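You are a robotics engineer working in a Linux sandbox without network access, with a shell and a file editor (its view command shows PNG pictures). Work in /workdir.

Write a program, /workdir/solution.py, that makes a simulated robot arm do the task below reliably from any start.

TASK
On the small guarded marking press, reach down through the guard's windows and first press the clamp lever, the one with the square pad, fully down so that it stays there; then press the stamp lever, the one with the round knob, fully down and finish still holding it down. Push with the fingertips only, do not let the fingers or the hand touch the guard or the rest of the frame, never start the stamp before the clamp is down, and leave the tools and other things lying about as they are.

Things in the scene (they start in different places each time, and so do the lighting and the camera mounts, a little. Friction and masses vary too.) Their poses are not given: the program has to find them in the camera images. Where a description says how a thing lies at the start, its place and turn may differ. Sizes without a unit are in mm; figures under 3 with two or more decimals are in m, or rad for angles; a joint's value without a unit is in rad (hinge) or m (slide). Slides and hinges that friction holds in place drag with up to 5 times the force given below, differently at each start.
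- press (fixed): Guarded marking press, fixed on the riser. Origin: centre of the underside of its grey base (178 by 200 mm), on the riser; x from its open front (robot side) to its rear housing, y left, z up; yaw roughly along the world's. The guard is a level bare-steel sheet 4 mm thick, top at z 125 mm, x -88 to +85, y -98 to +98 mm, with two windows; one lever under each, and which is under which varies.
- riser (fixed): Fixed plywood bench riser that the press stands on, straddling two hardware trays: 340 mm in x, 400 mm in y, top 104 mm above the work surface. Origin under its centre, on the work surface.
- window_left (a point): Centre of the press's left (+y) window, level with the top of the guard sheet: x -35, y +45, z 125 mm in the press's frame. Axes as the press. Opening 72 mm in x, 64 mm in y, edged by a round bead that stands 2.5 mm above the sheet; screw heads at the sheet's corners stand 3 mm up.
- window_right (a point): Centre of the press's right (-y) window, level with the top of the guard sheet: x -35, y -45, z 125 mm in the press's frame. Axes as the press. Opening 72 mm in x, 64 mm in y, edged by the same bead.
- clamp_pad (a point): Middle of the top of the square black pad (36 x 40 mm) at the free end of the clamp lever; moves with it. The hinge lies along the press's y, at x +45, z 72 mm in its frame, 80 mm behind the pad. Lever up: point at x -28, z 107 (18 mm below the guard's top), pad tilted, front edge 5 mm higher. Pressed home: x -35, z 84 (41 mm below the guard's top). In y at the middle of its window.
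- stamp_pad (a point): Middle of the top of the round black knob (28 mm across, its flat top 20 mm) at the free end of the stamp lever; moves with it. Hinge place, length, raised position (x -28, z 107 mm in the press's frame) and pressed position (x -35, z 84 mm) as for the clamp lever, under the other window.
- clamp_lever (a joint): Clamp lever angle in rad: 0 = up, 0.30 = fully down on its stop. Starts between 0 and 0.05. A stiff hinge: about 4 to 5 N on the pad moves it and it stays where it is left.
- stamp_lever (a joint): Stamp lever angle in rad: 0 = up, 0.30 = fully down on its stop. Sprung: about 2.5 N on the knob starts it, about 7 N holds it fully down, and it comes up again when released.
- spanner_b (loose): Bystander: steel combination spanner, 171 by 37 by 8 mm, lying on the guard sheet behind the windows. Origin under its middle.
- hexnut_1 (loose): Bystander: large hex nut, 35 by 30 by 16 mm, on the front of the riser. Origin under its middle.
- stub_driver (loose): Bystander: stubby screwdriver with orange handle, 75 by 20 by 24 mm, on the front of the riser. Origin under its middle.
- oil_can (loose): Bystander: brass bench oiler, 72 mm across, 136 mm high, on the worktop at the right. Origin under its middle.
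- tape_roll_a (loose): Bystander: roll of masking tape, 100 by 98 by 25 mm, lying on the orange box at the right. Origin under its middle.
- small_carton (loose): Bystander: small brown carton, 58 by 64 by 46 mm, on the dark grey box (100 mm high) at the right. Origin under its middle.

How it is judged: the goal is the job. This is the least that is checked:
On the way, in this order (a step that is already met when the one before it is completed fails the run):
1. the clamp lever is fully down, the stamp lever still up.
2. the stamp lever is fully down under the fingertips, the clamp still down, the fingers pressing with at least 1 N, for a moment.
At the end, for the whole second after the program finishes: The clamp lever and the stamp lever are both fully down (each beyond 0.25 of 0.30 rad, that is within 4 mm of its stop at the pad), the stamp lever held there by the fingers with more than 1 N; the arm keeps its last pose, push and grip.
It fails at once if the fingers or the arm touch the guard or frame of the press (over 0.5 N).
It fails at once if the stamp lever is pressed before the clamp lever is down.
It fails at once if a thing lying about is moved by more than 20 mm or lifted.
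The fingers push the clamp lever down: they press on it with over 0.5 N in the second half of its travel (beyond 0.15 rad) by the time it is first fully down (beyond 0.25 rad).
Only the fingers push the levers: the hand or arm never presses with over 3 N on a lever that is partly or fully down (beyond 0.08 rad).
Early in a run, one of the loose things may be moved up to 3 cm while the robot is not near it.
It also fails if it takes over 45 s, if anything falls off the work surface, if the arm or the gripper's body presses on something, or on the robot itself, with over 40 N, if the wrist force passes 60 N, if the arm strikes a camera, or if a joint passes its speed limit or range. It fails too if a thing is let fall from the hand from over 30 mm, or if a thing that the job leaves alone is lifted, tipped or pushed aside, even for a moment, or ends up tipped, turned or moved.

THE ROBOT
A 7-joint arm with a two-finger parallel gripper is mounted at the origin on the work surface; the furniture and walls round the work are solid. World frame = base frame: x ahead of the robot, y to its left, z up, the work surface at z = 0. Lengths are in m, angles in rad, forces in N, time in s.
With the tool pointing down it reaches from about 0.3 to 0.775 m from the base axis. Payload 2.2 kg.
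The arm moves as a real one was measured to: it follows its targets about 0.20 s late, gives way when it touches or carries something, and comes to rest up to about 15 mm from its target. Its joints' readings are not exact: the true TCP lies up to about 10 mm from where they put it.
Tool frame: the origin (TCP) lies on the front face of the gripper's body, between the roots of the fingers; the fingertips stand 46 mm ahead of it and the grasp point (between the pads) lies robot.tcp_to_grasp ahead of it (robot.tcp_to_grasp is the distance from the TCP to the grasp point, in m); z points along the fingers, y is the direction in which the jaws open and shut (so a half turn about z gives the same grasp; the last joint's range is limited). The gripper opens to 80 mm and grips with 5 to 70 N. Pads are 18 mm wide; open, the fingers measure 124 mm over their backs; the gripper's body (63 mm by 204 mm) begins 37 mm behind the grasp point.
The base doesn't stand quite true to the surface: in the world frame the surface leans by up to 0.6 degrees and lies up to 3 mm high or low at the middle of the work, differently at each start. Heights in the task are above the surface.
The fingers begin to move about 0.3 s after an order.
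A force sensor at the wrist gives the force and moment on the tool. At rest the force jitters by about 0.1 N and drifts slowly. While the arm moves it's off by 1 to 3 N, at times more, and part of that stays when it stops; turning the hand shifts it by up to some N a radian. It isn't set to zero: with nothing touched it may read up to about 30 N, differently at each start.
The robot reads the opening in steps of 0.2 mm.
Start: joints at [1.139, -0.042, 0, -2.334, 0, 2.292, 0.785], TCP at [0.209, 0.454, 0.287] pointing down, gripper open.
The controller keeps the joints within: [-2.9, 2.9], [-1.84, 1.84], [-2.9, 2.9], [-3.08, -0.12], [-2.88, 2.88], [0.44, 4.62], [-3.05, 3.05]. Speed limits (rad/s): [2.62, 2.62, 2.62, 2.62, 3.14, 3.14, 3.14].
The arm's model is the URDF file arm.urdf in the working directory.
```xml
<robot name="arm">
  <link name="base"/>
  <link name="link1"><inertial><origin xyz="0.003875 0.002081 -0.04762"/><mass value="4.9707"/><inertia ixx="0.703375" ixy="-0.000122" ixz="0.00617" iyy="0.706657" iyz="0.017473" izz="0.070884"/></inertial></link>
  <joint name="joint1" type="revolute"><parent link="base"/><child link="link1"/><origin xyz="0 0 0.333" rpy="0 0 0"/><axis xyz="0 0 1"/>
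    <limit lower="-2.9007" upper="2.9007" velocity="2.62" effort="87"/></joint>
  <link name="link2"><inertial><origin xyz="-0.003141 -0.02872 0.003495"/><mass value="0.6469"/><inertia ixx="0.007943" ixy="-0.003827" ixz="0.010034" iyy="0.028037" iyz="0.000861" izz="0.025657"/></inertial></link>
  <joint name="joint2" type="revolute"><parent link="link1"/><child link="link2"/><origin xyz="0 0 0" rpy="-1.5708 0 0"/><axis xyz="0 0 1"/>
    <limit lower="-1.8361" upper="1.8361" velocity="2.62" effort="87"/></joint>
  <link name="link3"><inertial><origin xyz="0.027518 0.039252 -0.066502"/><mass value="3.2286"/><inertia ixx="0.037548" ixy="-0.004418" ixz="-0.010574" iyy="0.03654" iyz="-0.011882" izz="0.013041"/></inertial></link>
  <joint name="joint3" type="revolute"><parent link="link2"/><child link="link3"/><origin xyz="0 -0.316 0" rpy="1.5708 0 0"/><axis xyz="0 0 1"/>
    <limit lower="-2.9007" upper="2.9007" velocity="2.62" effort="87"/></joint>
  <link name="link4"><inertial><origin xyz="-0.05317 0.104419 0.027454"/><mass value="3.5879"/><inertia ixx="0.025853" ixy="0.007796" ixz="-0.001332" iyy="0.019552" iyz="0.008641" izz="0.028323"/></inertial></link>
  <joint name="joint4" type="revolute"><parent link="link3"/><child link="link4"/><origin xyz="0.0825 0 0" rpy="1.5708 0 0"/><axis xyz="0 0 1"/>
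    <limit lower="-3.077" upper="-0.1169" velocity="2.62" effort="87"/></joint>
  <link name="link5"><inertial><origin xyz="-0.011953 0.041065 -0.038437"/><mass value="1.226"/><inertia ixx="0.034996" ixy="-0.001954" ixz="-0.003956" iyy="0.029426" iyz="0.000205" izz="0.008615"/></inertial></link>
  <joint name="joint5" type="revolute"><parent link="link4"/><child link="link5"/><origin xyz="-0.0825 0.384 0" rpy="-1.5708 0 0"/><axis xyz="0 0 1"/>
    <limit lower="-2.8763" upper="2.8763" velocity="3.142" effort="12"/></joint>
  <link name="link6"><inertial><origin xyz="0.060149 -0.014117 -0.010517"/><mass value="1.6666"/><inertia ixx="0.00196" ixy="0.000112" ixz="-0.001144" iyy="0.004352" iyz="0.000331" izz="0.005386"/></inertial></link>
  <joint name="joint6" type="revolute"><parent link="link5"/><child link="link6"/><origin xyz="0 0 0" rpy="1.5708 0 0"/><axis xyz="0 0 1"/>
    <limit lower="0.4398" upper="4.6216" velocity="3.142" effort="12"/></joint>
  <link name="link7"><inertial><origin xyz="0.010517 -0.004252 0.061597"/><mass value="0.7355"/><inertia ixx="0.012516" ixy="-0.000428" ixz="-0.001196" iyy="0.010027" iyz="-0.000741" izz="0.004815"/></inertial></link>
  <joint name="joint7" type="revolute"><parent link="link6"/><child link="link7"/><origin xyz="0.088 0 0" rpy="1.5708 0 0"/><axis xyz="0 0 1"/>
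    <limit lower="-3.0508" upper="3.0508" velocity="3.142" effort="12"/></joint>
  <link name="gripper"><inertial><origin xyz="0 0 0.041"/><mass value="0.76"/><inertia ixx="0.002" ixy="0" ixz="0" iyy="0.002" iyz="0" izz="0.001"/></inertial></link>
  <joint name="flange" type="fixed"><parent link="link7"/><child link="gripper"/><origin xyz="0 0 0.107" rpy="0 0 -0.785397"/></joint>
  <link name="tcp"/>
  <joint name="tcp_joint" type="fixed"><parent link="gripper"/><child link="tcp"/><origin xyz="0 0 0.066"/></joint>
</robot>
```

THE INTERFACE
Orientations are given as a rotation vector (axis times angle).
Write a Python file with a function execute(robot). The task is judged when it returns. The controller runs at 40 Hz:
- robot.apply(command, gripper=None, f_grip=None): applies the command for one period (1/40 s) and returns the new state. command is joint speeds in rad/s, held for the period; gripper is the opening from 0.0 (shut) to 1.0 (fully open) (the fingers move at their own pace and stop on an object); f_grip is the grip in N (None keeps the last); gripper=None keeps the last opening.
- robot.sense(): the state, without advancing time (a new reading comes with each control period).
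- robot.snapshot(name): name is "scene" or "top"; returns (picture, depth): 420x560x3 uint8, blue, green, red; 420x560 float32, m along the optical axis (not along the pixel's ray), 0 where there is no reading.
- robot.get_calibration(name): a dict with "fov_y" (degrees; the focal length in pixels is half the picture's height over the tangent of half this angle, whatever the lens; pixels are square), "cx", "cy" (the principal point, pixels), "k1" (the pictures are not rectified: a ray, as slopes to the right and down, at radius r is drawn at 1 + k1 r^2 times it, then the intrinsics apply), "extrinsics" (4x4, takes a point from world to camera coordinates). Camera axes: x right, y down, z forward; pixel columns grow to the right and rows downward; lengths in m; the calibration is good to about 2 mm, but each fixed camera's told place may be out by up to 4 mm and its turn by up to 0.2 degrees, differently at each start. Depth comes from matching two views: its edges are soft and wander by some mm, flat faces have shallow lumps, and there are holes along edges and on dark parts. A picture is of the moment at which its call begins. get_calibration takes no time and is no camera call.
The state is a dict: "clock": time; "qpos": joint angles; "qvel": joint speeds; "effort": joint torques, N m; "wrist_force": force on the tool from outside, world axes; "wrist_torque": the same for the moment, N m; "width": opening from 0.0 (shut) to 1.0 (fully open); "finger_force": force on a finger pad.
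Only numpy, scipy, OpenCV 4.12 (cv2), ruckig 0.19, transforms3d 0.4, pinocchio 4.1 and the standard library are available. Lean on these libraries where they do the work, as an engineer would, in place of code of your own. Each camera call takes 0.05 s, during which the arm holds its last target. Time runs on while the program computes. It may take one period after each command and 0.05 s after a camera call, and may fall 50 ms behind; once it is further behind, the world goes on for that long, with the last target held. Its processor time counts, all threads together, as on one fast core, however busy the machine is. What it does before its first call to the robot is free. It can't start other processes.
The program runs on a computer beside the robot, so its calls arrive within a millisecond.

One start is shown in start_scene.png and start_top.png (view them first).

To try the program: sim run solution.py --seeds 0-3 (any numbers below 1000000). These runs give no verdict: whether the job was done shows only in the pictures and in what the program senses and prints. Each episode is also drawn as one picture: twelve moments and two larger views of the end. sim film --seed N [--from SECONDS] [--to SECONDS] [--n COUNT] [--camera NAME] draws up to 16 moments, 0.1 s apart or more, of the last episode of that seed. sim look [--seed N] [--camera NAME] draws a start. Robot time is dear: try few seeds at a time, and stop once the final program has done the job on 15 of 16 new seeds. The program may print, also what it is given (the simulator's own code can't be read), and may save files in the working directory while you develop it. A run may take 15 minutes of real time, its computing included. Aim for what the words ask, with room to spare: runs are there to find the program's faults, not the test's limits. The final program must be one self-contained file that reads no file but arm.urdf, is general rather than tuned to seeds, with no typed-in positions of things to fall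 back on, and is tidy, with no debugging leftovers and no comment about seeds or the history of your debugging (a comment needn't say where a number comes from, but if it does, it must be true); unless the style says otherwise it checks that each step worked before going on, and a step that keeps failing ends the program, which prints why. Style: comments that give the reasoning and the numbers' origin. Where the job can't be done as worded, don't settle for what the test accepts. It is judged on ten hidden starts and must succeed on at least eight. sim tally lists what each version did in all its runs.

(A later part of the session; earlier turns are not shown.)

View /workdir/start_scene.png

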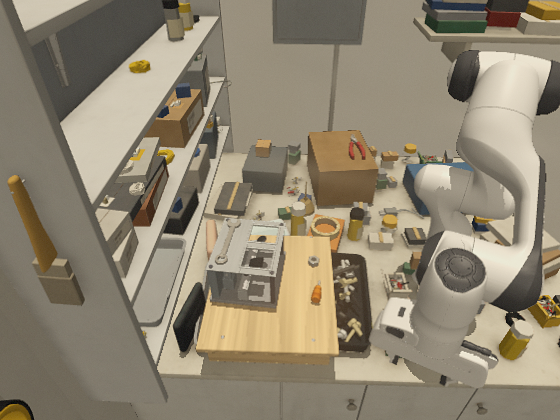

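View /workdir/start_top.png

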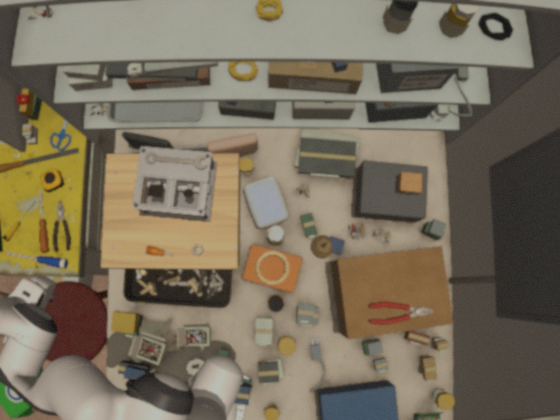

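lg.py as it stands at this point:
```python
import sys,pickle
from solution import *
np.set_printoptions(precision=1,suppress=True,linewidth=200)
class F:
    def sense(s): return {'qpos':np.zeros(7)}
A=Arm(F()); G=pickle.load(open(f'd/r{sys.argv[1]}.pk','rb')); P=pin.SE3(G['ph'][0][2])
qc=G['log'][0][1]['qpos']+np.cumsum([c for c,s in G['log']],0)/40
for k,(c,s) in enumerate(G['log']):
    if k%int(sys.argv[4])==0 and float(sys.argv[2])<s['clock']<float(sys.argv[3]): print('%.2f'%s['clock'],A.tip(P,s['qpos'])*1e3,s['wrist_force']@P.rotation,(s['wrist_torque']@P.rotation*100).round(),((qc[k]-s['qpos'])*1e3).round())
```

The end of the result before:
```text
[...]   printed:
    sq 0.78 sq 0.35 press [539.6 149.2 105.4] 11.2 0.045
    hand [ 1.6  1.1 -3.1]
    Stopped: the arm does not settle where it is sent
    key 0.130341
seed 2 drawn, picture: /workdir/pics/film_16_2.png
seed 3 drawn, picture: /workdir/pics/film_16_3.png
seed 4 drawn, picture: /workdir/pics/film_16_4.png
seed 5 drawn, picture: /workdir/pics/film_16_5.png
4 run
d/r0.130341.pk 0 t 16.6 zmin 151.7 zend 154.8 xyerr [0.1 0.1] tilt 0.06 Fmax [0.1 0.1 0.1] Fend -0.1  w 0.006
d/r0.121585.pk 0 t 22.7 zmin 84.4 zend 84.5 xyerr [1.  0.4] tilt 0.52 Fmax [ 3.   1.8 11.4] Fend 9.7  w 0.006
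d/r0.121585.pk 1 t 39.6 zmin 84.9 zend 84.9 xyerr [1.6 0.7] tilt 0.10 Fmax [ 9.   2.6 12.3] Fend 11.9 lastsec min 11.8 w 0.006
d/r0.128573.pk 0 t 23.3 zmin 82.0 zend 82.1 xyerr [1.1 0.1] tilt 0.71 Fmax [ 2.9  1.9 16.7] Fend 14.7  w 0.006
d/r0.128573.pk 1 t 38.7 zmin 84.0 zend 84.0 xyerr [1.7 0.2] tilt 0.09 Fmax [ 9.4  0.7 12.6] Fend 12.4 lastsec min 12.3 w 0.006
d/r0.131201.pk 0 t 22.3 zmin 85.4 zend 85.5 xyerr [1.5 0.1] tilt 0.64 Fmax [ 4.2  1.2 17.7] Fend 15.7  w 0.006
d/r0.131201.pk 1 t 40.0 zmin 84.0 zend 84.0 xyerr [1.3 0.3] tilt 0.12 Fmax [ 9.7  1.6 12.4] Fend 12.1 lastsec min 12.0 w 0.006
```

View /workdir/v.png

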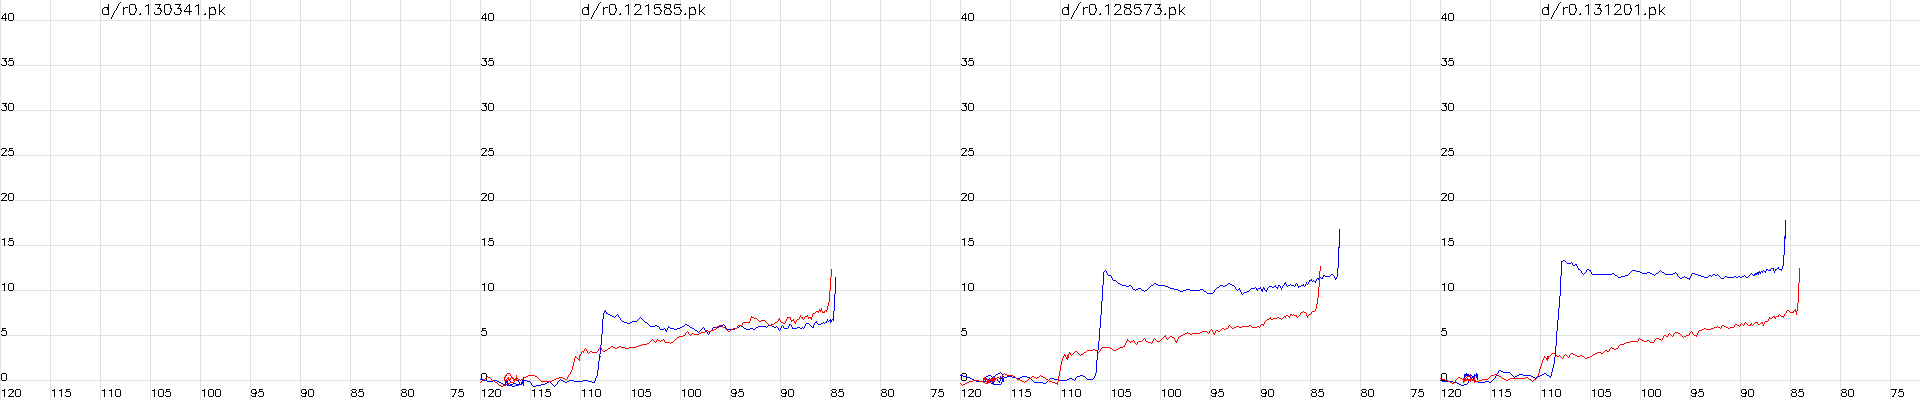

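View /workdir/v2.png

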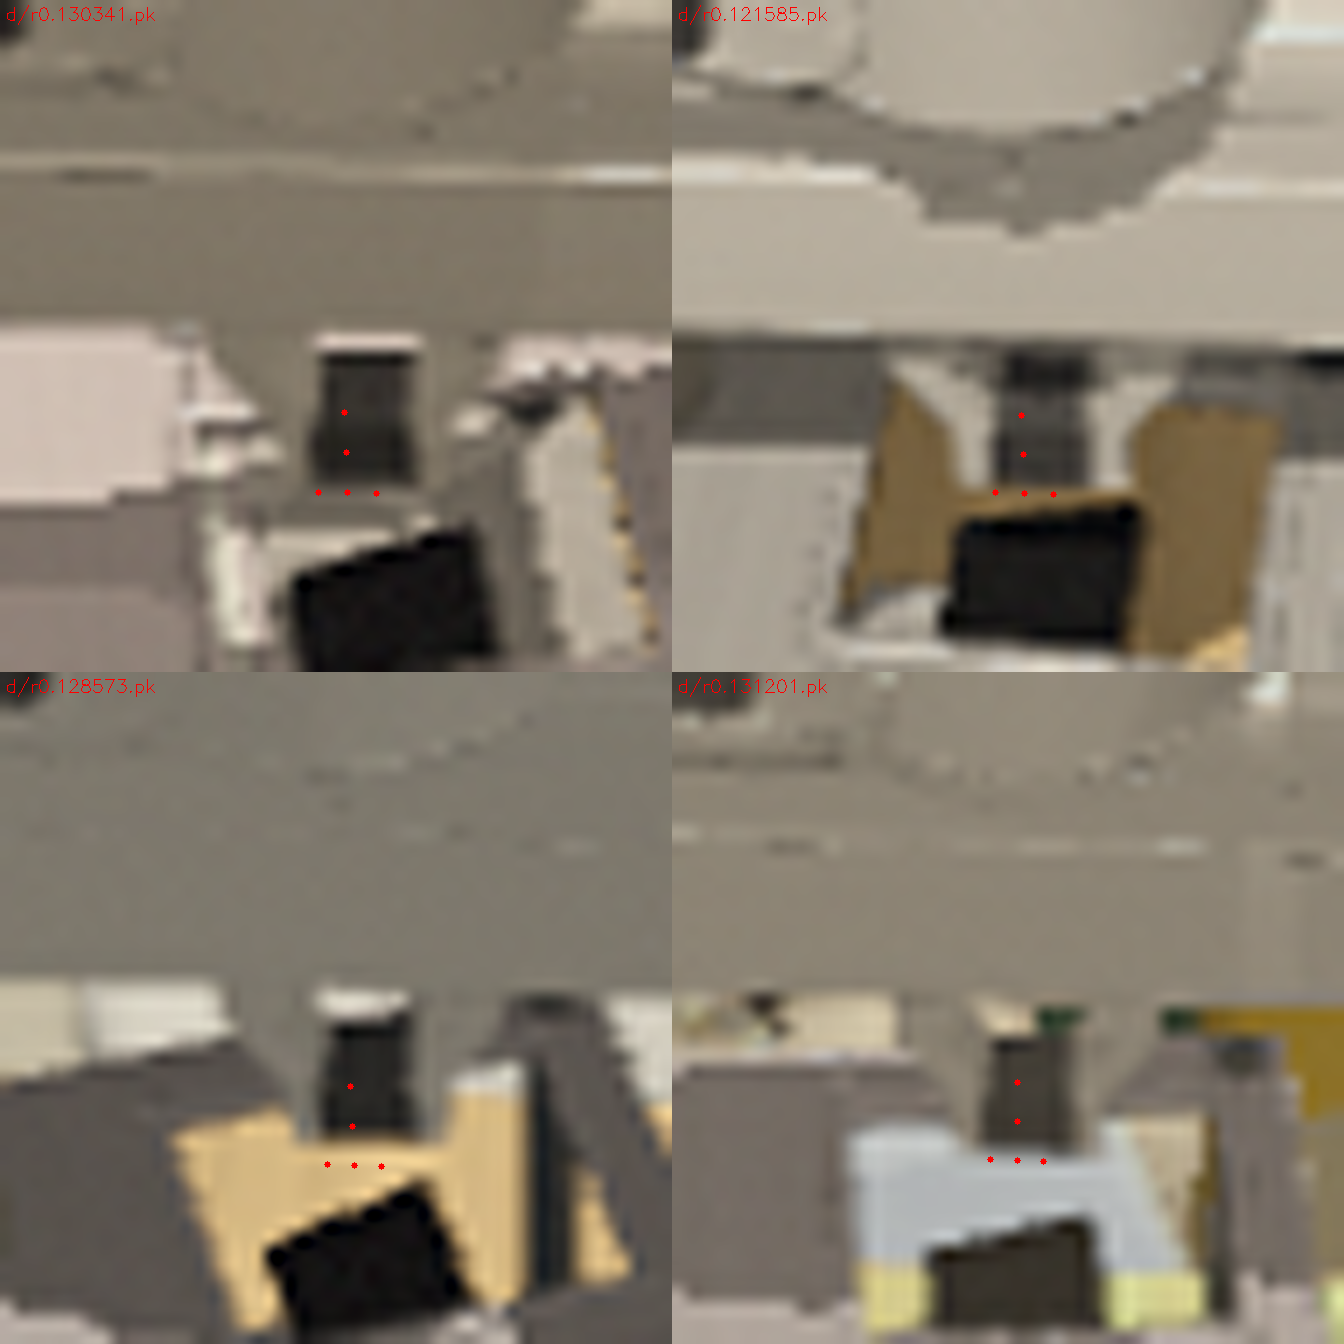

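```bash
cd /workdir; sed -i "s/(s\['wrist_torque'\]@P.rotation\*100).round()/np.degrees(pin.log3(P.rotation.T@A.tcp(s['qpos']).rotation@np.diag([1.,-1,-1])))/" lg.py; python3 lg.py 0.130341 11 19 10; echo; python3 lg.py 0.131201 1 44 10
```

```text
11.21 [-25.6  45.3 151.8] [ 0.1 -7.2 -2. ] [-0.  -0.1 70.5] [  8. -30.  -1. -26.  -0.  -0. 240.]
11.46 [-25.6  45.3 151.8] [-0.7 -7.1 -0.7] [-0.  -0.1 52.9] [  7. -29.   0. -25.  -0.  -1. 321.]
11.71 [-25.7  45.5 151.8] [ 0.4 -8.  -0.6] [-0.  -0.  31.1] [  6. -29.   1. -25.  -0.  -2. 321.]
11.96 [-25.8  45.6 151.7] [ 0.4 -7.  -1.2] [-0.  -0.  10.8] [  5. -29.   3. -24.  -0.  -3. 213.]
12.21 [-25.8  45.6 151.7] [ 1.5 -7.5 -0.5] [ 0. -0. -0.] [  4. -29.   4. -23.  -0.  -4.  54.]
12.46 [-27.   45.4 151.7] [ 1.6 -7.1 -1.5] [-0.   0.2 -1.4] [  2. -45.   5. -25.  -0. -41.   7.]
12.71 [-31.5  45.1 155.9] [ 0.8 -7.  -1.6] [-0.2  0.9 -1.3] [  0. -33.   5. -26.  -0.  -0.  -6.]
12.96 [-31.9  45.2 156.6] [ 1.  -7.7 -1.5] [-0.2  0.9 -1.3] [ -2. -25.   5. -26.  -0.  11. -17.]
13.21 [-32.4  45.2 156. ] [ 1.1 -7.2 -1.8] [-0.2  0.9 -1. ] [ -3. -20.   5. -23.  -0.  22. -20.]
13.46 [-31.9  45.2 156.2] [ 1.2 -7.2 -1.1] [-0.1  0.8 -0.5] [ -5. -15.   6. -22.  -0.  31. -20.]
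13.71 [-30.7  45.4 156.3] [ 1.  -7.3 -1.6] [-0.1  0.5 -0.2] [ -7. -10.   6. -20.  -0.  31. -18.]
13.96 [-29.8  45.6 156.2] [ 1.3 -7.3 -1.3] [-0.   0.2 -0.1] [ -8.  -6.   7. -15.  -0.  28. -18.]
14.21 [-29.3  45.7 156.2] [ 1.1 -7.1 -1.1] [-0.  0.  0.] [-10.  -2.   7. -12.  -0.  26. -18.]
14.46 [-28.8  45.6 155.1] [ 1.1 -7.3 -1.4] [-0.  0.  0.] [-11.  -1.   7.  -9.  -0.  23. -18.]
14.71 [-28.5  45.  154.6] [ 1.1 -7.2 -1.1] [-0.  0.  0.] [-11.  -1.   8.  -6.  -0.  21. -17.]
14.96 [-28.5  44.9 154.6] [ 1.1 -7.1 -1.1] [ 0. -0. -0.] [-11.   1.   8.  -3.  -0.  19. -17.]
15.21 [-28.4  44.9 154.6] [ 0.9 -7.3 -1.4] [ 0. -0. -0.] [-11.   3.   9.  -0.  -0.  18. -17.]
15.46 [-28.4  44.8 154.7] [ 0.9 -7.3 -1.2] [ 0. -0. -0.] [-12.   4.   9.   3.  -0.  16. -17.]
15.71 [-28.4  44.8 154.7] [ 1.  -7.3 -1.4] [ 0. -0. -0.] [-12.   6.   9.   6.  -0.  15. -17.]
15.96 [-28.4  44.8 154.7] [ 0.9 -7.3 -1.3] [ 0. -0. -0.] [-12.   8.  10.   9.  -0.  13. -17.]
16.21 [-28.4  44.8 154.7] [ 0.9 -7.4 -1.2] [ 0. -0. -0.] [-12.   9.  10.  12.  -0.  12. -17.]
16.46 [-28.4  44.8 154.6] [ 1.  -7.2 -1.3] [ 0. -0. -0.] [-13.  11.  11.  14.  -0.  10. -17.]
16.71 [-27.9  44.9 154.8] [ 1.2 -7.1 -1.2] [ 0.  -0.1 -0. ] [-13.  11.  11.  14.  -0.  10. -17.]
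16.96 [-27.6  44.9 154.8] [ 0.9 -7.3 -1.2] [ 0.  -0.1 -0. ] [-13.  10.  11.  13.  -0.  10. -17.]
17.21 [-27.6  44.9 154.8] [ 0.9 -7.2 -1.3] [ 0.  -0.1 -0. ] [-13.  10.  11.  13.  -0.  10. -17.]
17.46 [-27.6  44.9 154.8] [ 0.8 -7.3 -1.2] [ 0.  -0.1 -0. ] [-13.  10.  11.  13.  -0.  10. -17.]

1.04 [-268.6  383.4  131.3] [-6.7  0.2 -2. ] [-0.   0.1 58.6] [ -0. -15.   0.  18.   0. -39.  -0.]
1.29 [-267.7  384.8  140.2] [-6.1  1.1 -3.4] [-0.2  0.4 58.6] [  0. -58.   0.  41.   0. -95.  -0.]
1.54 [-266.8  386.3  178.4] [-6.3 -0.9 -3. ] [-0.1  0.1 58.6] [ -0. -56.   0.  23.   0. -76.  -0.]
1.79 [-269.   382.7  206.5] [-6.  -0.  -1.6] [ 0.2 -0.3 58.6] [ -0.  -3.   0.   6.   0. -21.  -0.]
2.04 [-268.6  381.3  206.9] [-6.9  0.2 -1.7] [ 0.1 -0.1 58.4] [-24.   9.   2.   8.   0. -11.  -0.]
2.29 [-252.7  371.   203.8] [-7.5  2.1 -2.2] [-0.1  0.2 56.3] [-92.   8.   5.   7.   0.  -4.  -2.]
2.54 [-201.2  331.4  201.4] [-9.2  1.  -1.5] [-0.2  0.5 48.8] [-150.    3.    8.    5.    0.    3.   -5.]
2.79 [-133.1  258.4  200.7] [-9.3  0.6 -2.1] [-0.1  0.5 37.5] [-152.    0.   13.    2.    0.   11.   -4.]
3.04 [-81.2 174.3 200.8] [-5.8  0.5 -4.8] [-0.1  0.5 26.2] [-153.   -2.   18.   -2.    0.   18.   -0.]
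3.29 [-46.6  83.1 201.1] [-4.1  1.5 -1.1] [ 0.   0.3 15. ] [-146.   -4.   21.   -6.   -0.   18.    0.]
3.54 [-31.8  -1.7 201.2] [-5.9  0.6 -2.1] [0.  0.2 5.2] [-83.  -7.  25. -10.  -0.  20.   5.]
3.79 [-29.9 -41.  201.3] [-6.1  1.5 -1.8] [0.  0.2 0.7] [-23. -10.  24. -12.  -0.  21.   9.]
4.04 [-29.2 -42.4 201.6] [-7.2  1.5 -3.1] [-0.  -0.   0.6] [-13.  -5.  14. -16.  -0.  51.  13.]
4.29 [-25.7 -42.5 199. ] [-6.4  1.6 -3.2] [-0.  -0.9  0.5] [-11.  10.  10. -35.  -0.  48.  18.]
4.54 [-28.5 -43.5 179.6] [-6.4  2.3 -3.2] [-0.  -0.3  0.3] [ -7.  13.   6. -36.  -0.  60.  19.]
4.79 [-29.7 -43.5 159.6] [-6.6  0.6 -0.7] [-0.  -0.   0.1] [ -4.   3.   2. -24.  -0.  43.  16.]
5.04 [-29.9 -43.6 150.6] [-6.4  2.  -2.5] [-0.   0.1  0.1] [ -1. -10.  -1. -15.  -0.  23.  15.]
5.29 [-29.7 -44.4 150.6] [-6.5  1.9 -1.8] [-0.  0. -0.] [  2. -13.  -2. -15.  -0.  20.  15.]
5.54 [-29.7 -44.5 150.6] [-6.5  1.8 -2. ] [-0.  0. -0.] [  5. -16.  -4. -15.  -0.  17.  15.]
5.79 [-29.7 -44.6 150.6] [-6.6  1.9 -1.8] [-0.  0. -0.] [  7. -19.  -6. -16.  -0.  15.  15.]
6.04 [-29.7 -44.7 150.6] [-6.5  1.9 -1.9] [-0.   0.  -0.1] [ 10. -22.  -8. -16.  -0.  12.  15.]
6.29 [-29.7 -44.7 150.6] [-6.6  1.9 -2. ] [-0.   0.  -0.1] [ 13. -25. -10. -16.  -0.  10.  16.]
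6.54 [-29.7 -44.7 150.9] [-6.2  1.9 -2. ] [-0.  -0.  -0.1] [ 16. -27. -12. -16.  -0.   7.  16.]
6.79 [-29.5 -44.7 151.8] [-6.7  1.8 -2.2] [-0.  -0.1 -0.1] [ 18. -26. -13. -16.  -0.   4.  16.]
7.31 [-29.5 -44.3 152. ] [-6.3  1.6 -1.9] [-0.  -0.1 -0. ] [ 16. -26. -12. -16.  -0.   2.   4.]
7.56 [-29.5 -43.2 152. ] [-6.2  1.8 -1.5] [-0.  -0.1  1.4] [  14.  -27.  -13.  -16.   -0.   -1. -157.]
7.81 [-29.5 -43.  152. ] [-5.6  0.7 -2.9] [-0.  -0.1 14.7] [  11.  -27.  -13.  -16.   -0.   -3. -300.]
8.06 [-29.5 -44.  152.2] [-6.   0.2 -1.8] [-0.  -0.2 35.7] [   9.  -28.   -9.  -16.   -0.   -6. -320.]
8.31 [-29.5 -44.  152.2] [-5.1  1.  -1.4] [-0.1 -0.2 57.6] [   7.  -28.   -7.  -17.   -0.   -8. -300.]
8.56 [-29.5 -44.  152.2] [-7.7  0.  -2.6] [-0.1 -0.2 76.2] [   6.  -28.   -6.  -17.   -0.  -11. -157.]
8.81 [-29.5 -44.  152.2] [-6.1 -0.3 -2. ] [-0.1 -0.2 83.8] [  4. -28.  -4. -17.  -0. -13. -30.]
9.06 [-29.5 -44.  152.2] [-6.3 -0.4 -1.9] [-0.1 -0.2 84.4] [  2. -29.  -3. -17.  -0. -16.  -5.]
9.31 [-29.5 -44.  152.2] [-6.2 -0.4 -1.9] [-0.1 -0.1 84.4] [  0. -29.  -1. -17.  -0. -18.   7.]
9.56 [-29.9 -44.  152.1] [-6.3 -0.5 -1.8] [-0.  -0.1 84.4] [ -1. -29.   0. -17.  -0. -17.  18.]
9.81 [-30. -44. 152.] [-5.9 -0.7 -2. ] [-0.  -0.  84.1] [ -3. -30.   2. -17.  -0. -17.  23.]
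10.06 [-30.1 -44.  152. ] [-6.2 -0.4 -2.1] [ 0.  -0.  83.7] [ -5. -30.   3. -17.  -0. -17.  19.]
10.46 [-30.2 -44.  152. ] [-6.3 -0.3 -2. ] [ 0.  -0.  83.4] [ -6. -30.   5. -17.  -0. -17.  17.]
10.71 [-30.2 -44.1 152. ] [-6.1 -0.5 -2.1] [ 0. -0. 82.] [ -8. -31.   6. -17.  -0. -17.  78.]
10.96 [-30.2 -44.4 152. ] [-5.5 -0.4 -1.6] [ 0. -0. 75.] [ -8. -31.   8. -18.  -0. -17. 235.]
11.21 [-30.2 -44.4 152.1] [-7.4  0.1 -2.2] [ 0.  -0.  57.4] [ -9. -31.   9. -18.  -0. -17. 316.]
11.46 [-30.3 -44.4 152.1] [-5.9  1.7 -2.2] [ 0.   0.  35.6] [-10. -31.  11. -18.  -0. -16. 320.]
11.71 [-30.4 -44.4 152. ] [-6.3  2.6 -2.2] [ 0.   0.  14.5] [-11. -31.  12. -18.  -0. -15. 241.]
11.96 [-30.4 -44.4 152. ] [-6.4  1.4 -0.9] [0.  0.1 1.2] [-13. -31.  14. -18.  -0. -14.  74.]
12.21 [-31.  -44.4 152. ] [-6.6  1.9 -2.1] [ 0.   0.2 -1.4] [-15. -28.  15.   4.  -0. -53.   2.]
12.46 [-34.2 -44.3 154.9] [-6.5  1.7 -1.9] [ 0.   0.9 -1.4] [-17. -11.  16.  12.  -0. -19. -15.]
12.71 [-32.  -44.1 157.4] [-6.5  2.  -2.1] [ 0.   0.5 -1.2] [-20.  -3.  17.   9.  -0.  -8. -24.]
12.96 [-31.9 -44.8 157.5] [-6.8  1.7 -2.1] [ 0.   0.5 -0.8] [-18.   6.  17.  12.  -0.   3. -23.]
13.21 [-31.9 -44.9 157.5] [-6.4  2.  -2.1] [ 0.   0.5 -0.4] [-18.  14.  16.  14.  -0.  14. -21.]
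13.46 [-30.1 -44.8 156.4] [-6.5  1.9 -1.8] [ 0.   0.3 -0.2] [-18.  15.  16.  14.  -0.  16. -19.]
13.71 [-28.4 -45.  155. ] [-6.7  2.1 -2. ] [ 0.   0.2 -0.1] [-18.  10.  16.  12.  -0.  12. -17.]
13.96 [-27.7 -45.  155.1] [-6.7  1.9 -1.9] [ 0.   0.1 -0. ] [-18.   9.  16.   8.  -0.  25. -17.]
14.21 [-22.2 -45.  154.8] [-6.5  1.6 -1.4] [-0.  -1.1 -0. ] [-18.  14.  16. -15.  -0.  32. -17.]
14.46 [-23.4 -45.  143.6] [-6.8  0.5 -0.7] [-0.  -0.4 -0. ] [-18.   3.  16. -27.  -0.  41. -17.]
14.71 [-25.7 -45.  132.7] [-7.1  2.3 -2.4] [-0.  -0.1 -0. ] [-18.   1.  16. -25.  -0.  42. -17.]
14.96 [-27.  -45.  124.2] [-6.9  2.  -2. ] [-0.  -0.1 -0. ] [-18.   6.  16. -20.  -0.  39. -17.]
15.21 [-27.5 -45.  117. ] [-6.2  1.6 -2.3] [ 0.  0. -0.] [-17.  -5.  16. -14.  -0.  25. -17.]
15.46 [-27.3 -45.  116.3] [-6.7  1.7 -2. ] [ 0.  0. -0.] [-17. -10.  16. -14.  -0.  21. -17.]
15.71 [-27.3 -45.  116.3] [-6.6  1.6 -1.9] [ 0.  0. -0.] [-17. -12.  16. -13.  -0.  18. -17.]
15.96 [-27.3 -45.  116.3] [-6.5  1.8 -2. ] [0. 0. 0.] [-17. -15.  16. -13.  -0.  16. -16.]
16.21 [-27.3 -45.  116.3] [-6.8  1.7 -2. ] [0. 0. 0.] [-17. -17.  16. -13.  -0.  14. -16.]
16.46 [-27.3 -45.  116.3] [-6.7  1.7 -2.1] [0. 0. 0.] [-17. -19.  16. -13.  -0.  11. -16.]
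16.71 [-27.3 -45.  116.3] [-6.5  1.8 -1.8] [0. 0. 0.] [-17. -22.  16. -12.  -0.   9. -16.]
16.96 [-27.3 -45.  116.4] [-6.7  1.8 -1.6] [0. 0. 0.] [-17. -24.  16. -12.  -0.   7. -16.]
17.21 [-27.1 -45.  117.1] [-6.6  1.8 -1.8] [-0.  -0.1  0. ] [-17. -23.  16. -12.  -0.   5. -16.]
17.46 [-27.  -45.  117.6] [-6.7  1.6 -1.9] [ 0.  -0.1  0. ] [-17. -23.  16. -12.  -0.   4. -16.]
17.71 [-27.  -45.  117.6] [-6.6  1.8 -2. ] [-0.  -0.1  0. ] [-17. -20.  16. -13.  -0.   7. -16.]
17.96 [-27.  -45.  117.6] [-6.4  1.8 -2. ] [-0.  -0.1  0. ] [-17. -13.  16. -17.  -0.  16. -16.]
18.21 [-27.7 -45.  116.9] [-6.6  1.3 -2.1] [ 0. -0.  0.] [-17.  -3.  15. -20.  -0.  30. -16.]
18.46 [-29.  -45.  113.1] [-7.1  1.9 -1.5] [0.  0.1 0. ] [-17.   4.  15. -17.  -0.  35. -16.]
18.71 [-28.7 -45.  108.4] [-7.9  1.7  2.1] [0. 0. 0.] [-17.  -2.  15. -18.  -0.  31. -16.]
18.96 [-28.7 -45.  108.3] [-8.9  1.6  3.3] [0. 0. 0.] [-17.   2.  15. -27.  -0.  44. -16.]
19.21 [-28.7 -45.  107.9] [-10.8   1.8   8.7] [ 0.  -0.1  0. ] [-17.   7.  15. -36.  -0.  56. -16.]
19.46 [-28.8 -45.  107.8] [-10.6   2.2  10.6] [-0.  -0.4  0. ] [-17.  16.  15. -37.  -0.  56. -16.]
19.71 [-29.6 -45.  106.2] [-8.8  2.   9.9] [-0.  -0.5  0. ] [-17.  24.  15. -35.  -0.  54. -16.]
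19.96 [-30.6 -44.9 103.9] [-6.9  1.9  9.3] [-0.  -0.6  0. ] [-17.  33.  15. -29.  -0.  46. -16.]
20.21 [-32.  -44.9  99.6] [-6.6  2.2  9.5] [-0.  -0.4  0. ] [-17.  36.  15. -28.  -0.  46. -16.]
20.46 [-33.3 -44.9  94.7] [-7.3  2.1  9.5] [ 0. -0.  0.] [-17.  31.  14. -27.  -0.  47. -16.]
20.71 [-33.9 -44.9  92.2] [-7.6  1.8  9.3] [0. 0. 0.] [-17.  31.  14. -27.  -0.  48. -15.]
20.96 [-34.3 -44.9  90.1] [-7.6  2.3  9.2] [ 0. -0.  0.] [-17.  32.  14. -25.  -0.  46. -15.]
21.21 [-34.5 -44.9  88.6] [-7.7  2.2  9.3] [0. 0. 0.] [-16.  32.  14. -24.  -0.  46. -15.]
21.46 [-34.7 -44.9  87.8] [-7.8  2.4  9.6] [ 0. -0.  0.] [-16.  33.  14. -24.  -0.  47. -15.]
21.71 [-34.8 -44.9  86.7] [-8.   2.5 10. ] [ 0. -0.  0.] [-16.  35.  13. -23.  -0.  47. -15.]
21.96 [-35.  -44.9  85.6] [-9.3  2.7 12.2] [ 0. -0.  0.] [-16.  37.  13. -23.  -0.  48. -14.]
22.21 [-35.  -44.9  85.5] [-9.4  2.7 13.1] [ 0. -0.  0.] [-16.  42.  13. -24.  -1.  54. -14.]
22.46 [-35.  -44.9  85.5] [-10.3   2.7  15.1] [ 0.  -0.1  0. ] [-16.  43.  13. -21.  -1.  37. -14.]
22.71 [-35.  -44.9  85.5] [-9.5  2.5 14.5] [ 0.  -0.1  0. ] [-16.  33.  12.  -6.  -1.  11. -14.]
22.96 [-35.  -44.9  85.6] [-9.5  2.6 11.8] [ 0.  -0.1  0. ] [-16.  25.  12.   1.  -1.  -6. -13.]
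23.21 [-35.  -44.9  85.7] [-6.9  2.7  6. ] [ 0. -0.  0.] [-16.  18.  12.   7.  -1. -19. -13.]
23.46 [-35.  -44.9  85.9] [-5.   2.2  1.3] [0. 0. 0.] [-16.  11.  12.  12.  -1. -28. -13.]
23.71 [-35.4 -45.   85.9] [-5.6  1.9 -0.6] [0.  0.3 0. ] [-16.   4.  12.  14.  -1. -31. -13.]
23.96 [-36.  -45.3  86.1] [-6.5  1.7 -1.7] [ 0.   0.5 -0. ] [-15.  -2.  11.  15.  -1. -26. -12.]
24.21 [-35.1 -45.5  87. ] [-6.7  1.8 -2. ] [ 0.   0.4 -0. ] [-13.  -9.  11.  14.  -1. -27. -12.]
24.46 [-33.3 -45.5  88.7] [-6.4  1.8 -2.1] [ 0.   0.2 -0. ] [-12. -15.  11.   6.  -1. -26. -12.]
24.71 [-33.  -45.5  89.1] [-6.8  2.1 -2. ] [ 0.   0.2 -0. ] [-11. -22.  11.   2.  -1. -27. -12.]
24.96 [-32.8 -45.5  89.8] [-6.8  1.6 -2.4] [ 0.   0.1 -0. ] [-10. -26.  10.  -2.  -1. -27. -11.]
25.21 [-32.8 -45.5  91.4] [-6.3  2.2 -1.8] [ 0.  0. -0.] [ -9. -25.  10.  -5.  -1. -23. -11.]
25.46 [-32.9 -45.5  91.8] [-6.6  1.8 -2.2] [ 0.  0. -0.] [ -8. -26.  10.  -8.  -1. -21. -11.]
25.71 [-32.9 -45.4  91.8] [-6.5  1.7 -2.2] [ 0.  0. -0.] [ -7. -28.  10. -12.  -1. -19. -11.]
25.96 [-32.9 -45.3  91.8] [-6.6  1.7 -2.1] [ 0.  0. -0.] [ -6. -30.   9. -15.  -1. -18. -10.]
26.21 [-32.9 -45.3  91.8] [-6.8  1.8 -2.1] [ 0.  0. -0.] [ -5. -32.   8. -18.  -1. -16. -10.]
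26.46 [-32.9 -45.2  91.8] [-6.8  1.8 -2.1] [ 0.  0. -0.] [ -5. -34.   8. -22.  -1. -14. -10.]
26.71 [-32.9 -45.2  91.8] [-6.4  1.8 -2. ] [ 0.  0. -0.] [ -4. -36.   7. -25.  -1. -12. -10.]
26.96 [-33.5 -45.2  91.6] [-6.6  2.  -2. ] [ 0.   0.1 -0. ] [ -3. -36.   6. -26.  -1. -11.  -9.]
27.21 [-34.  -45.2  91.6] [-6.5  1.9 -1.9] [ 0.   0.1 -0. ] [ -2. -35.   6. -24.  -1. -10.  -9.]
27.46 [-34.  -45.2  91.8] [-6.7  1.9 -2. ] [ 0.   0.1 -0. ] [ -1. -40.   5. -20.  -1. -18.  -9.]
27.71 [-34.7 -45.2  95.8] [-6.3  1.6 -2.7] [ 0.  0. -0.] [ -0. -50.   5.  -3.  -1. -47.  -9.]
27.96 [-36.  -45.2 109.3] [-7.   2.  -1.9] [-0.  -0.1 -0. ] [  1. -34.   4.  20.  -1. -57.  -9.]
28.21 [-33.1 -45.2 124.8] [-7.   2.4 -2.2] [-0.  -0.2  0. ] [  2. -23.   3.  21.  -1. -51.  -8.]
28.46 [-30.4 -45.2 135.6] [-6.2  2.  -2.1] [-0. -0.  0.] [  3. -29.   2.  19.  -1. -52.  -8.]
28.71 [-28.4 -45.2 148. ] [-6.7  1.4 -1.4] [-0.  0.  0.] [  4. -29.   2.  14.  -1. -46.  -8.]
28.96 [-27.7 -45.1 157.7] [-6.9  2.1 -1.4] [-0.  -0.1  0. ] [  5. -16.   1.   4.  -1. -26.  -5.]
29.21 [-28.  -43.  158.3] [-7.   1.8 -1.9] [-0.  -0.1  0.2] [ 23. -11.   0.   4.  -1. -21.  21.]
29.46 [-28.2 -31.2 158.2] [-6.4  0.8 -1.5] [-0.  -0.   0.8] [ 35.  -2.  -0.   6.  -1. -18.  55.]
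29.71 [-29.4 -11.9 157.4] [-5.4  1.  -1.4] [-0.   0.1  0.4] [ 37.  11.  -1.  13.  -1. -14.  54.]
29.96 [-31.4   8.  154.3] [-6.2  1.3 -1.8] [-0.1  0.5  0.2] [ 35.  13.  -2.  26.  -1. -13.  50.]
30.21 [-30.2  27.1 156.1] [-5.8  1.6 -2.4] [-0.   0.2  0.1] [ 34.  20.  -3.  31.  -1. -13.  46.]
30.46 [-28.6  43.3 156.6] [-6.   2.1 -2.2] [-0.   0.   0.1] [ 13.  15.  -3.  24.  -1. -12.  26.]
30.71 [-27.6  46.1 155.7] [-6.7  1.6 -2. ] [-0.   0.1  0. ] [  7.   7.  -4.  18.  -1. -12.  18.]
30.96 [-27.2  46.2 156. ] [-6.6  1.8 -2.1] [-0.   0.1  0. ] [  6.   5.  -5.  15.  -1. -11.  16.]
31.21 [-27.2  45.8 156. ] [-6.6  1.7 -2.1] [-0.   0.1 -0. ] [  5.   3.  -4.  14.  -1. -11.  15.]
31.46 [-27.1  45.5 156. ] [-6.8  1.8 -2.1] [-0.   0.1 -0.1] [ 4.  1. -3. 12. -1. -7. 13.]
31.71 [-25.4  45.8 156.6] [-7.   2.3 -1.2] [ 0.1 -0.4 -0.1] [  3.   8.  -3. -12.  -1.  35.  12.]
31.96 [-24.6  45.8 150. ] [-6.   1.1 -2.6] [ 0.1 -0.3 -0.1] [  2.  10.  -2. -27.  -1.  47.  10.]
32.21 [-26.2  45.5 136.2] [-6.4  1.7 -2.1] [-0.   0.  -0.1] [  1.   2.  -1. -24.  -1.  43.   9.]
32.46 [-27.   45.4 127.1] [-6.7  1.9 -2.7] [ 0.  -0.  -0.1] [ -0.   4.  -1. -22.  -1.  42.   7.]
32.71 [-27.6  45.3 119.6] [-6.3  1.8 -1.6] [-0.   0.  -0.1] [ -1.  -3.  -0. -15.  -1.  28.   6.]
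32.96 [-27.4  45.3 118. ] [-6.7  1.5 -1.8] [-0.   0.  -0.1] [ -2.  -9.   0. -14.  -1.  23.   4.]
33.21 [-27.4  45.3 118. ] [-6.7  1.9 -1.9] [-0.   0.  -0.1] [ -3. -10.   1. -14.  -1.  21.   3.]
33.46 [-27.4  45.3 118. ] [-6.7  1.9 -2.1] [-0.   0.  -0.1] [ -4. -12.   1. -14.  -1.  19.   1.]
33.71 [-27.4  45.3 118. ] [-6.7  1.7 -1.9] [-0.   0.  -0.1] [ -5. -14.   2. -14.  -1.  18.  -0.]
33.96 [-27.4  45.3 118. ] [-6.7  1.8 -2. ] [-0.   0.  -0.1] [ -6. -16.   3. -14.  -1.  16.  -2.]
34.21 [-27.4  45.1 118. ] [-6.7  1.8 -2. ] [-0.   0.  -0.1] [ -6. -18.   3. -13.  -1.  14.  -3.]
34.46 [-27.3  45.1 118. ] [-6.7  1.8 -2. ] [-0.   0.  -0.1] [ -7. -20.   4. -13.  -1.  13.  -5.]
34.71 [-27.3  45.1 118. ] [-6.7  1.7 -1.8] [-0.   0.  -0.1] [ -7. -22.   4. -13.  -1.  11.  -7.]
34.96 [-27.3  45.1 118.2] [-6.5  1.6 -1.9] [-0.   0.  -0.1] [ -8. -24.   5. -13.  -1.   9.  -8.]
35.21 [-27.2  45.1 118.8] [-6.7  1.6 -1.9] [ 0.  -0.1 -0.1] [ -9. -23.   5. -13.  -1.   8.  -9.]
35.46 [-27.1  45.1 119.1] [-6.6  1.7 -1.9] [ 0.  -0.1 -0.1] [ -9. -22.   5. -13.  -1.   8. -10.]
35.71 [-27.1  45.1 119.1] [-6.8  1.7 -2. ] [ 0.  -0.1 -0.1] [ -9. -17.   6. -16.  -1.  14. -11.]
35.96 [-27.1  45.1 119.1] [-6.6  1.6 -2. ] [ 0.  -0.1 -0.1] [-10.  -9.   7. -21.  -1.  26. -13.]
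36.21 [-28.4  44.8 117.1] [-6.3  2.  -1.9] [ 0.  -0.  -0.1] [-10.   1.   7. -19.  -1.  36. -14.]
36.46 [-28.8  44.7 112.3] [-6.6  1.9 -2.1] [ 0.  -0.  -0.1] [-10.   2.   8. -15.  -1.  32. -15.]
36.71 [-29.   44.7 110.6] [-8.3  2.1  0.5] [-0.   0.  -0.1] [-10.   3.   8. -21.  -1.  41. -16.]
36.96 [-30.1  44.7 108.3] [-7.9  2.6  1.1] [ 0.  -0.1 -0.1] [-10.   9.   8. -19.  -1.  42. -17.]
37.21 [-31.4  44.7 104.9] [-8.3  2.9  1.4] [ 0.  -0.1 -0.1] [ -9.  13.   8. -16.  -1.  42. -17.]
37.46 [-32.3  44.8 102. ] [-9.4  3.1  2.4] [-0.  0. -0.] [ -8.  15.   7. -15.  -1.  45. -17.]
37.71 [-33.2  44.8  99.3] [-9.2  2.4  2.5] [-0.  0. -0.] [ -8.  18.   6. -13.  -1.  47. -16.]
37.96 [-33.9  44.8  96.6] [-10.    2.8   3. ] [-0.   0.1  0. ] [ -6.  21.   5. -12.  -1.  49. -16.]
38.21 [-34.6  44.8  94. ] [-11.    2.4   3.9] [-0.   0.1  0. ] [ -5.  24.   3. -10.  -1.  51. -15.]
38.46 [-35.1  44.9  91.5] [-11.    3.    4.1] [-0.   0.1  0. ] [ -4.  25.   2.  -7.  -1.  51. -15.]
38.71 [-35.4  44.9  89.9] [-11.6   2.6   4.5] [-0.   0.1  0. ] [ -3.  27.   1.  -5.  -1.  52. -14.]
38.96 [-35.6  44.9  88.8] [-12.4   2.5   4.5] [-0.   0.1  0. ] [ -1.  29.  -1.  -4.  -1.  54. -14.]
39.21 [-35.8  44.9  87.5] [-12.8   3.2   5.3] [-0.   0.1  0.1] [  0.  31.  -2.  -2.  -1.  55. -13.]
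39.46 [-35.9  44.9  86.4] [-13.4   2.6   5.5] [-0.   0.1  0.1] [  1.  34.  -4.  -0.  -1.  57. -12.]
39.71 [-36.   44.9  85.7] [-14.4   2.4   7.6] [-0.   0.1  0.1] [  3.  38.  -5.   1.  -1.  60. -12.]
39.96 [-36.   44.9  85.6] [-15.3   2.1   9.2] [-0.   0.   0.1] [  4.  45.  -6.   2.  -1.  67. -11.]
40.21 [-36.   44.9  85.5] [-16.    2.1  10.1] [0.  0.  0.1] [  4.  46.  -6.   2.  -1.  67. -11.]
40.46 [-36.   44.9  85.5] [-16.1   2.1  10.1] [0.  0.  0.1] [  4.  46.  -6.   2.  -1.  67. -11.]
40.71 [-36.   44.9  85.5] [-16.    2.2  10.3] [0.  0.  0.1] [  4.  46.  -6.   2.  -1.  67. -11.]
40.96 [-36.   44.9  85.5] [-15.9   2.1  10.3] [0.  0.  0.1] [  4.  46.  -6.   2.  -1.  67. -11.]
41.21 [-36.   44.9  85.5] [-16.    2.1  10.3] [0.  0.  0.1] [  4.  46.  -6.   2.  -1.  67. -11.]
41.46 [-36.   44.9  85.5] [-16.    2.   10.1] [0.  0.  0.1] [  4.  46.  -6.   2.  -1.  67. -11.]
41.71 [-36.   44.9  85.5] [-16.1   2.2  10.1] [0.  0.  0.1] [  4.  46.  -6.   2.  -1.  67. -11.]
41.96 [-36.   44.9  85.5] [-16.2   2.1  10.3] [0.  0.  0.1] [  4.  46.  -6.   2.  -1.  67. -11.]
```

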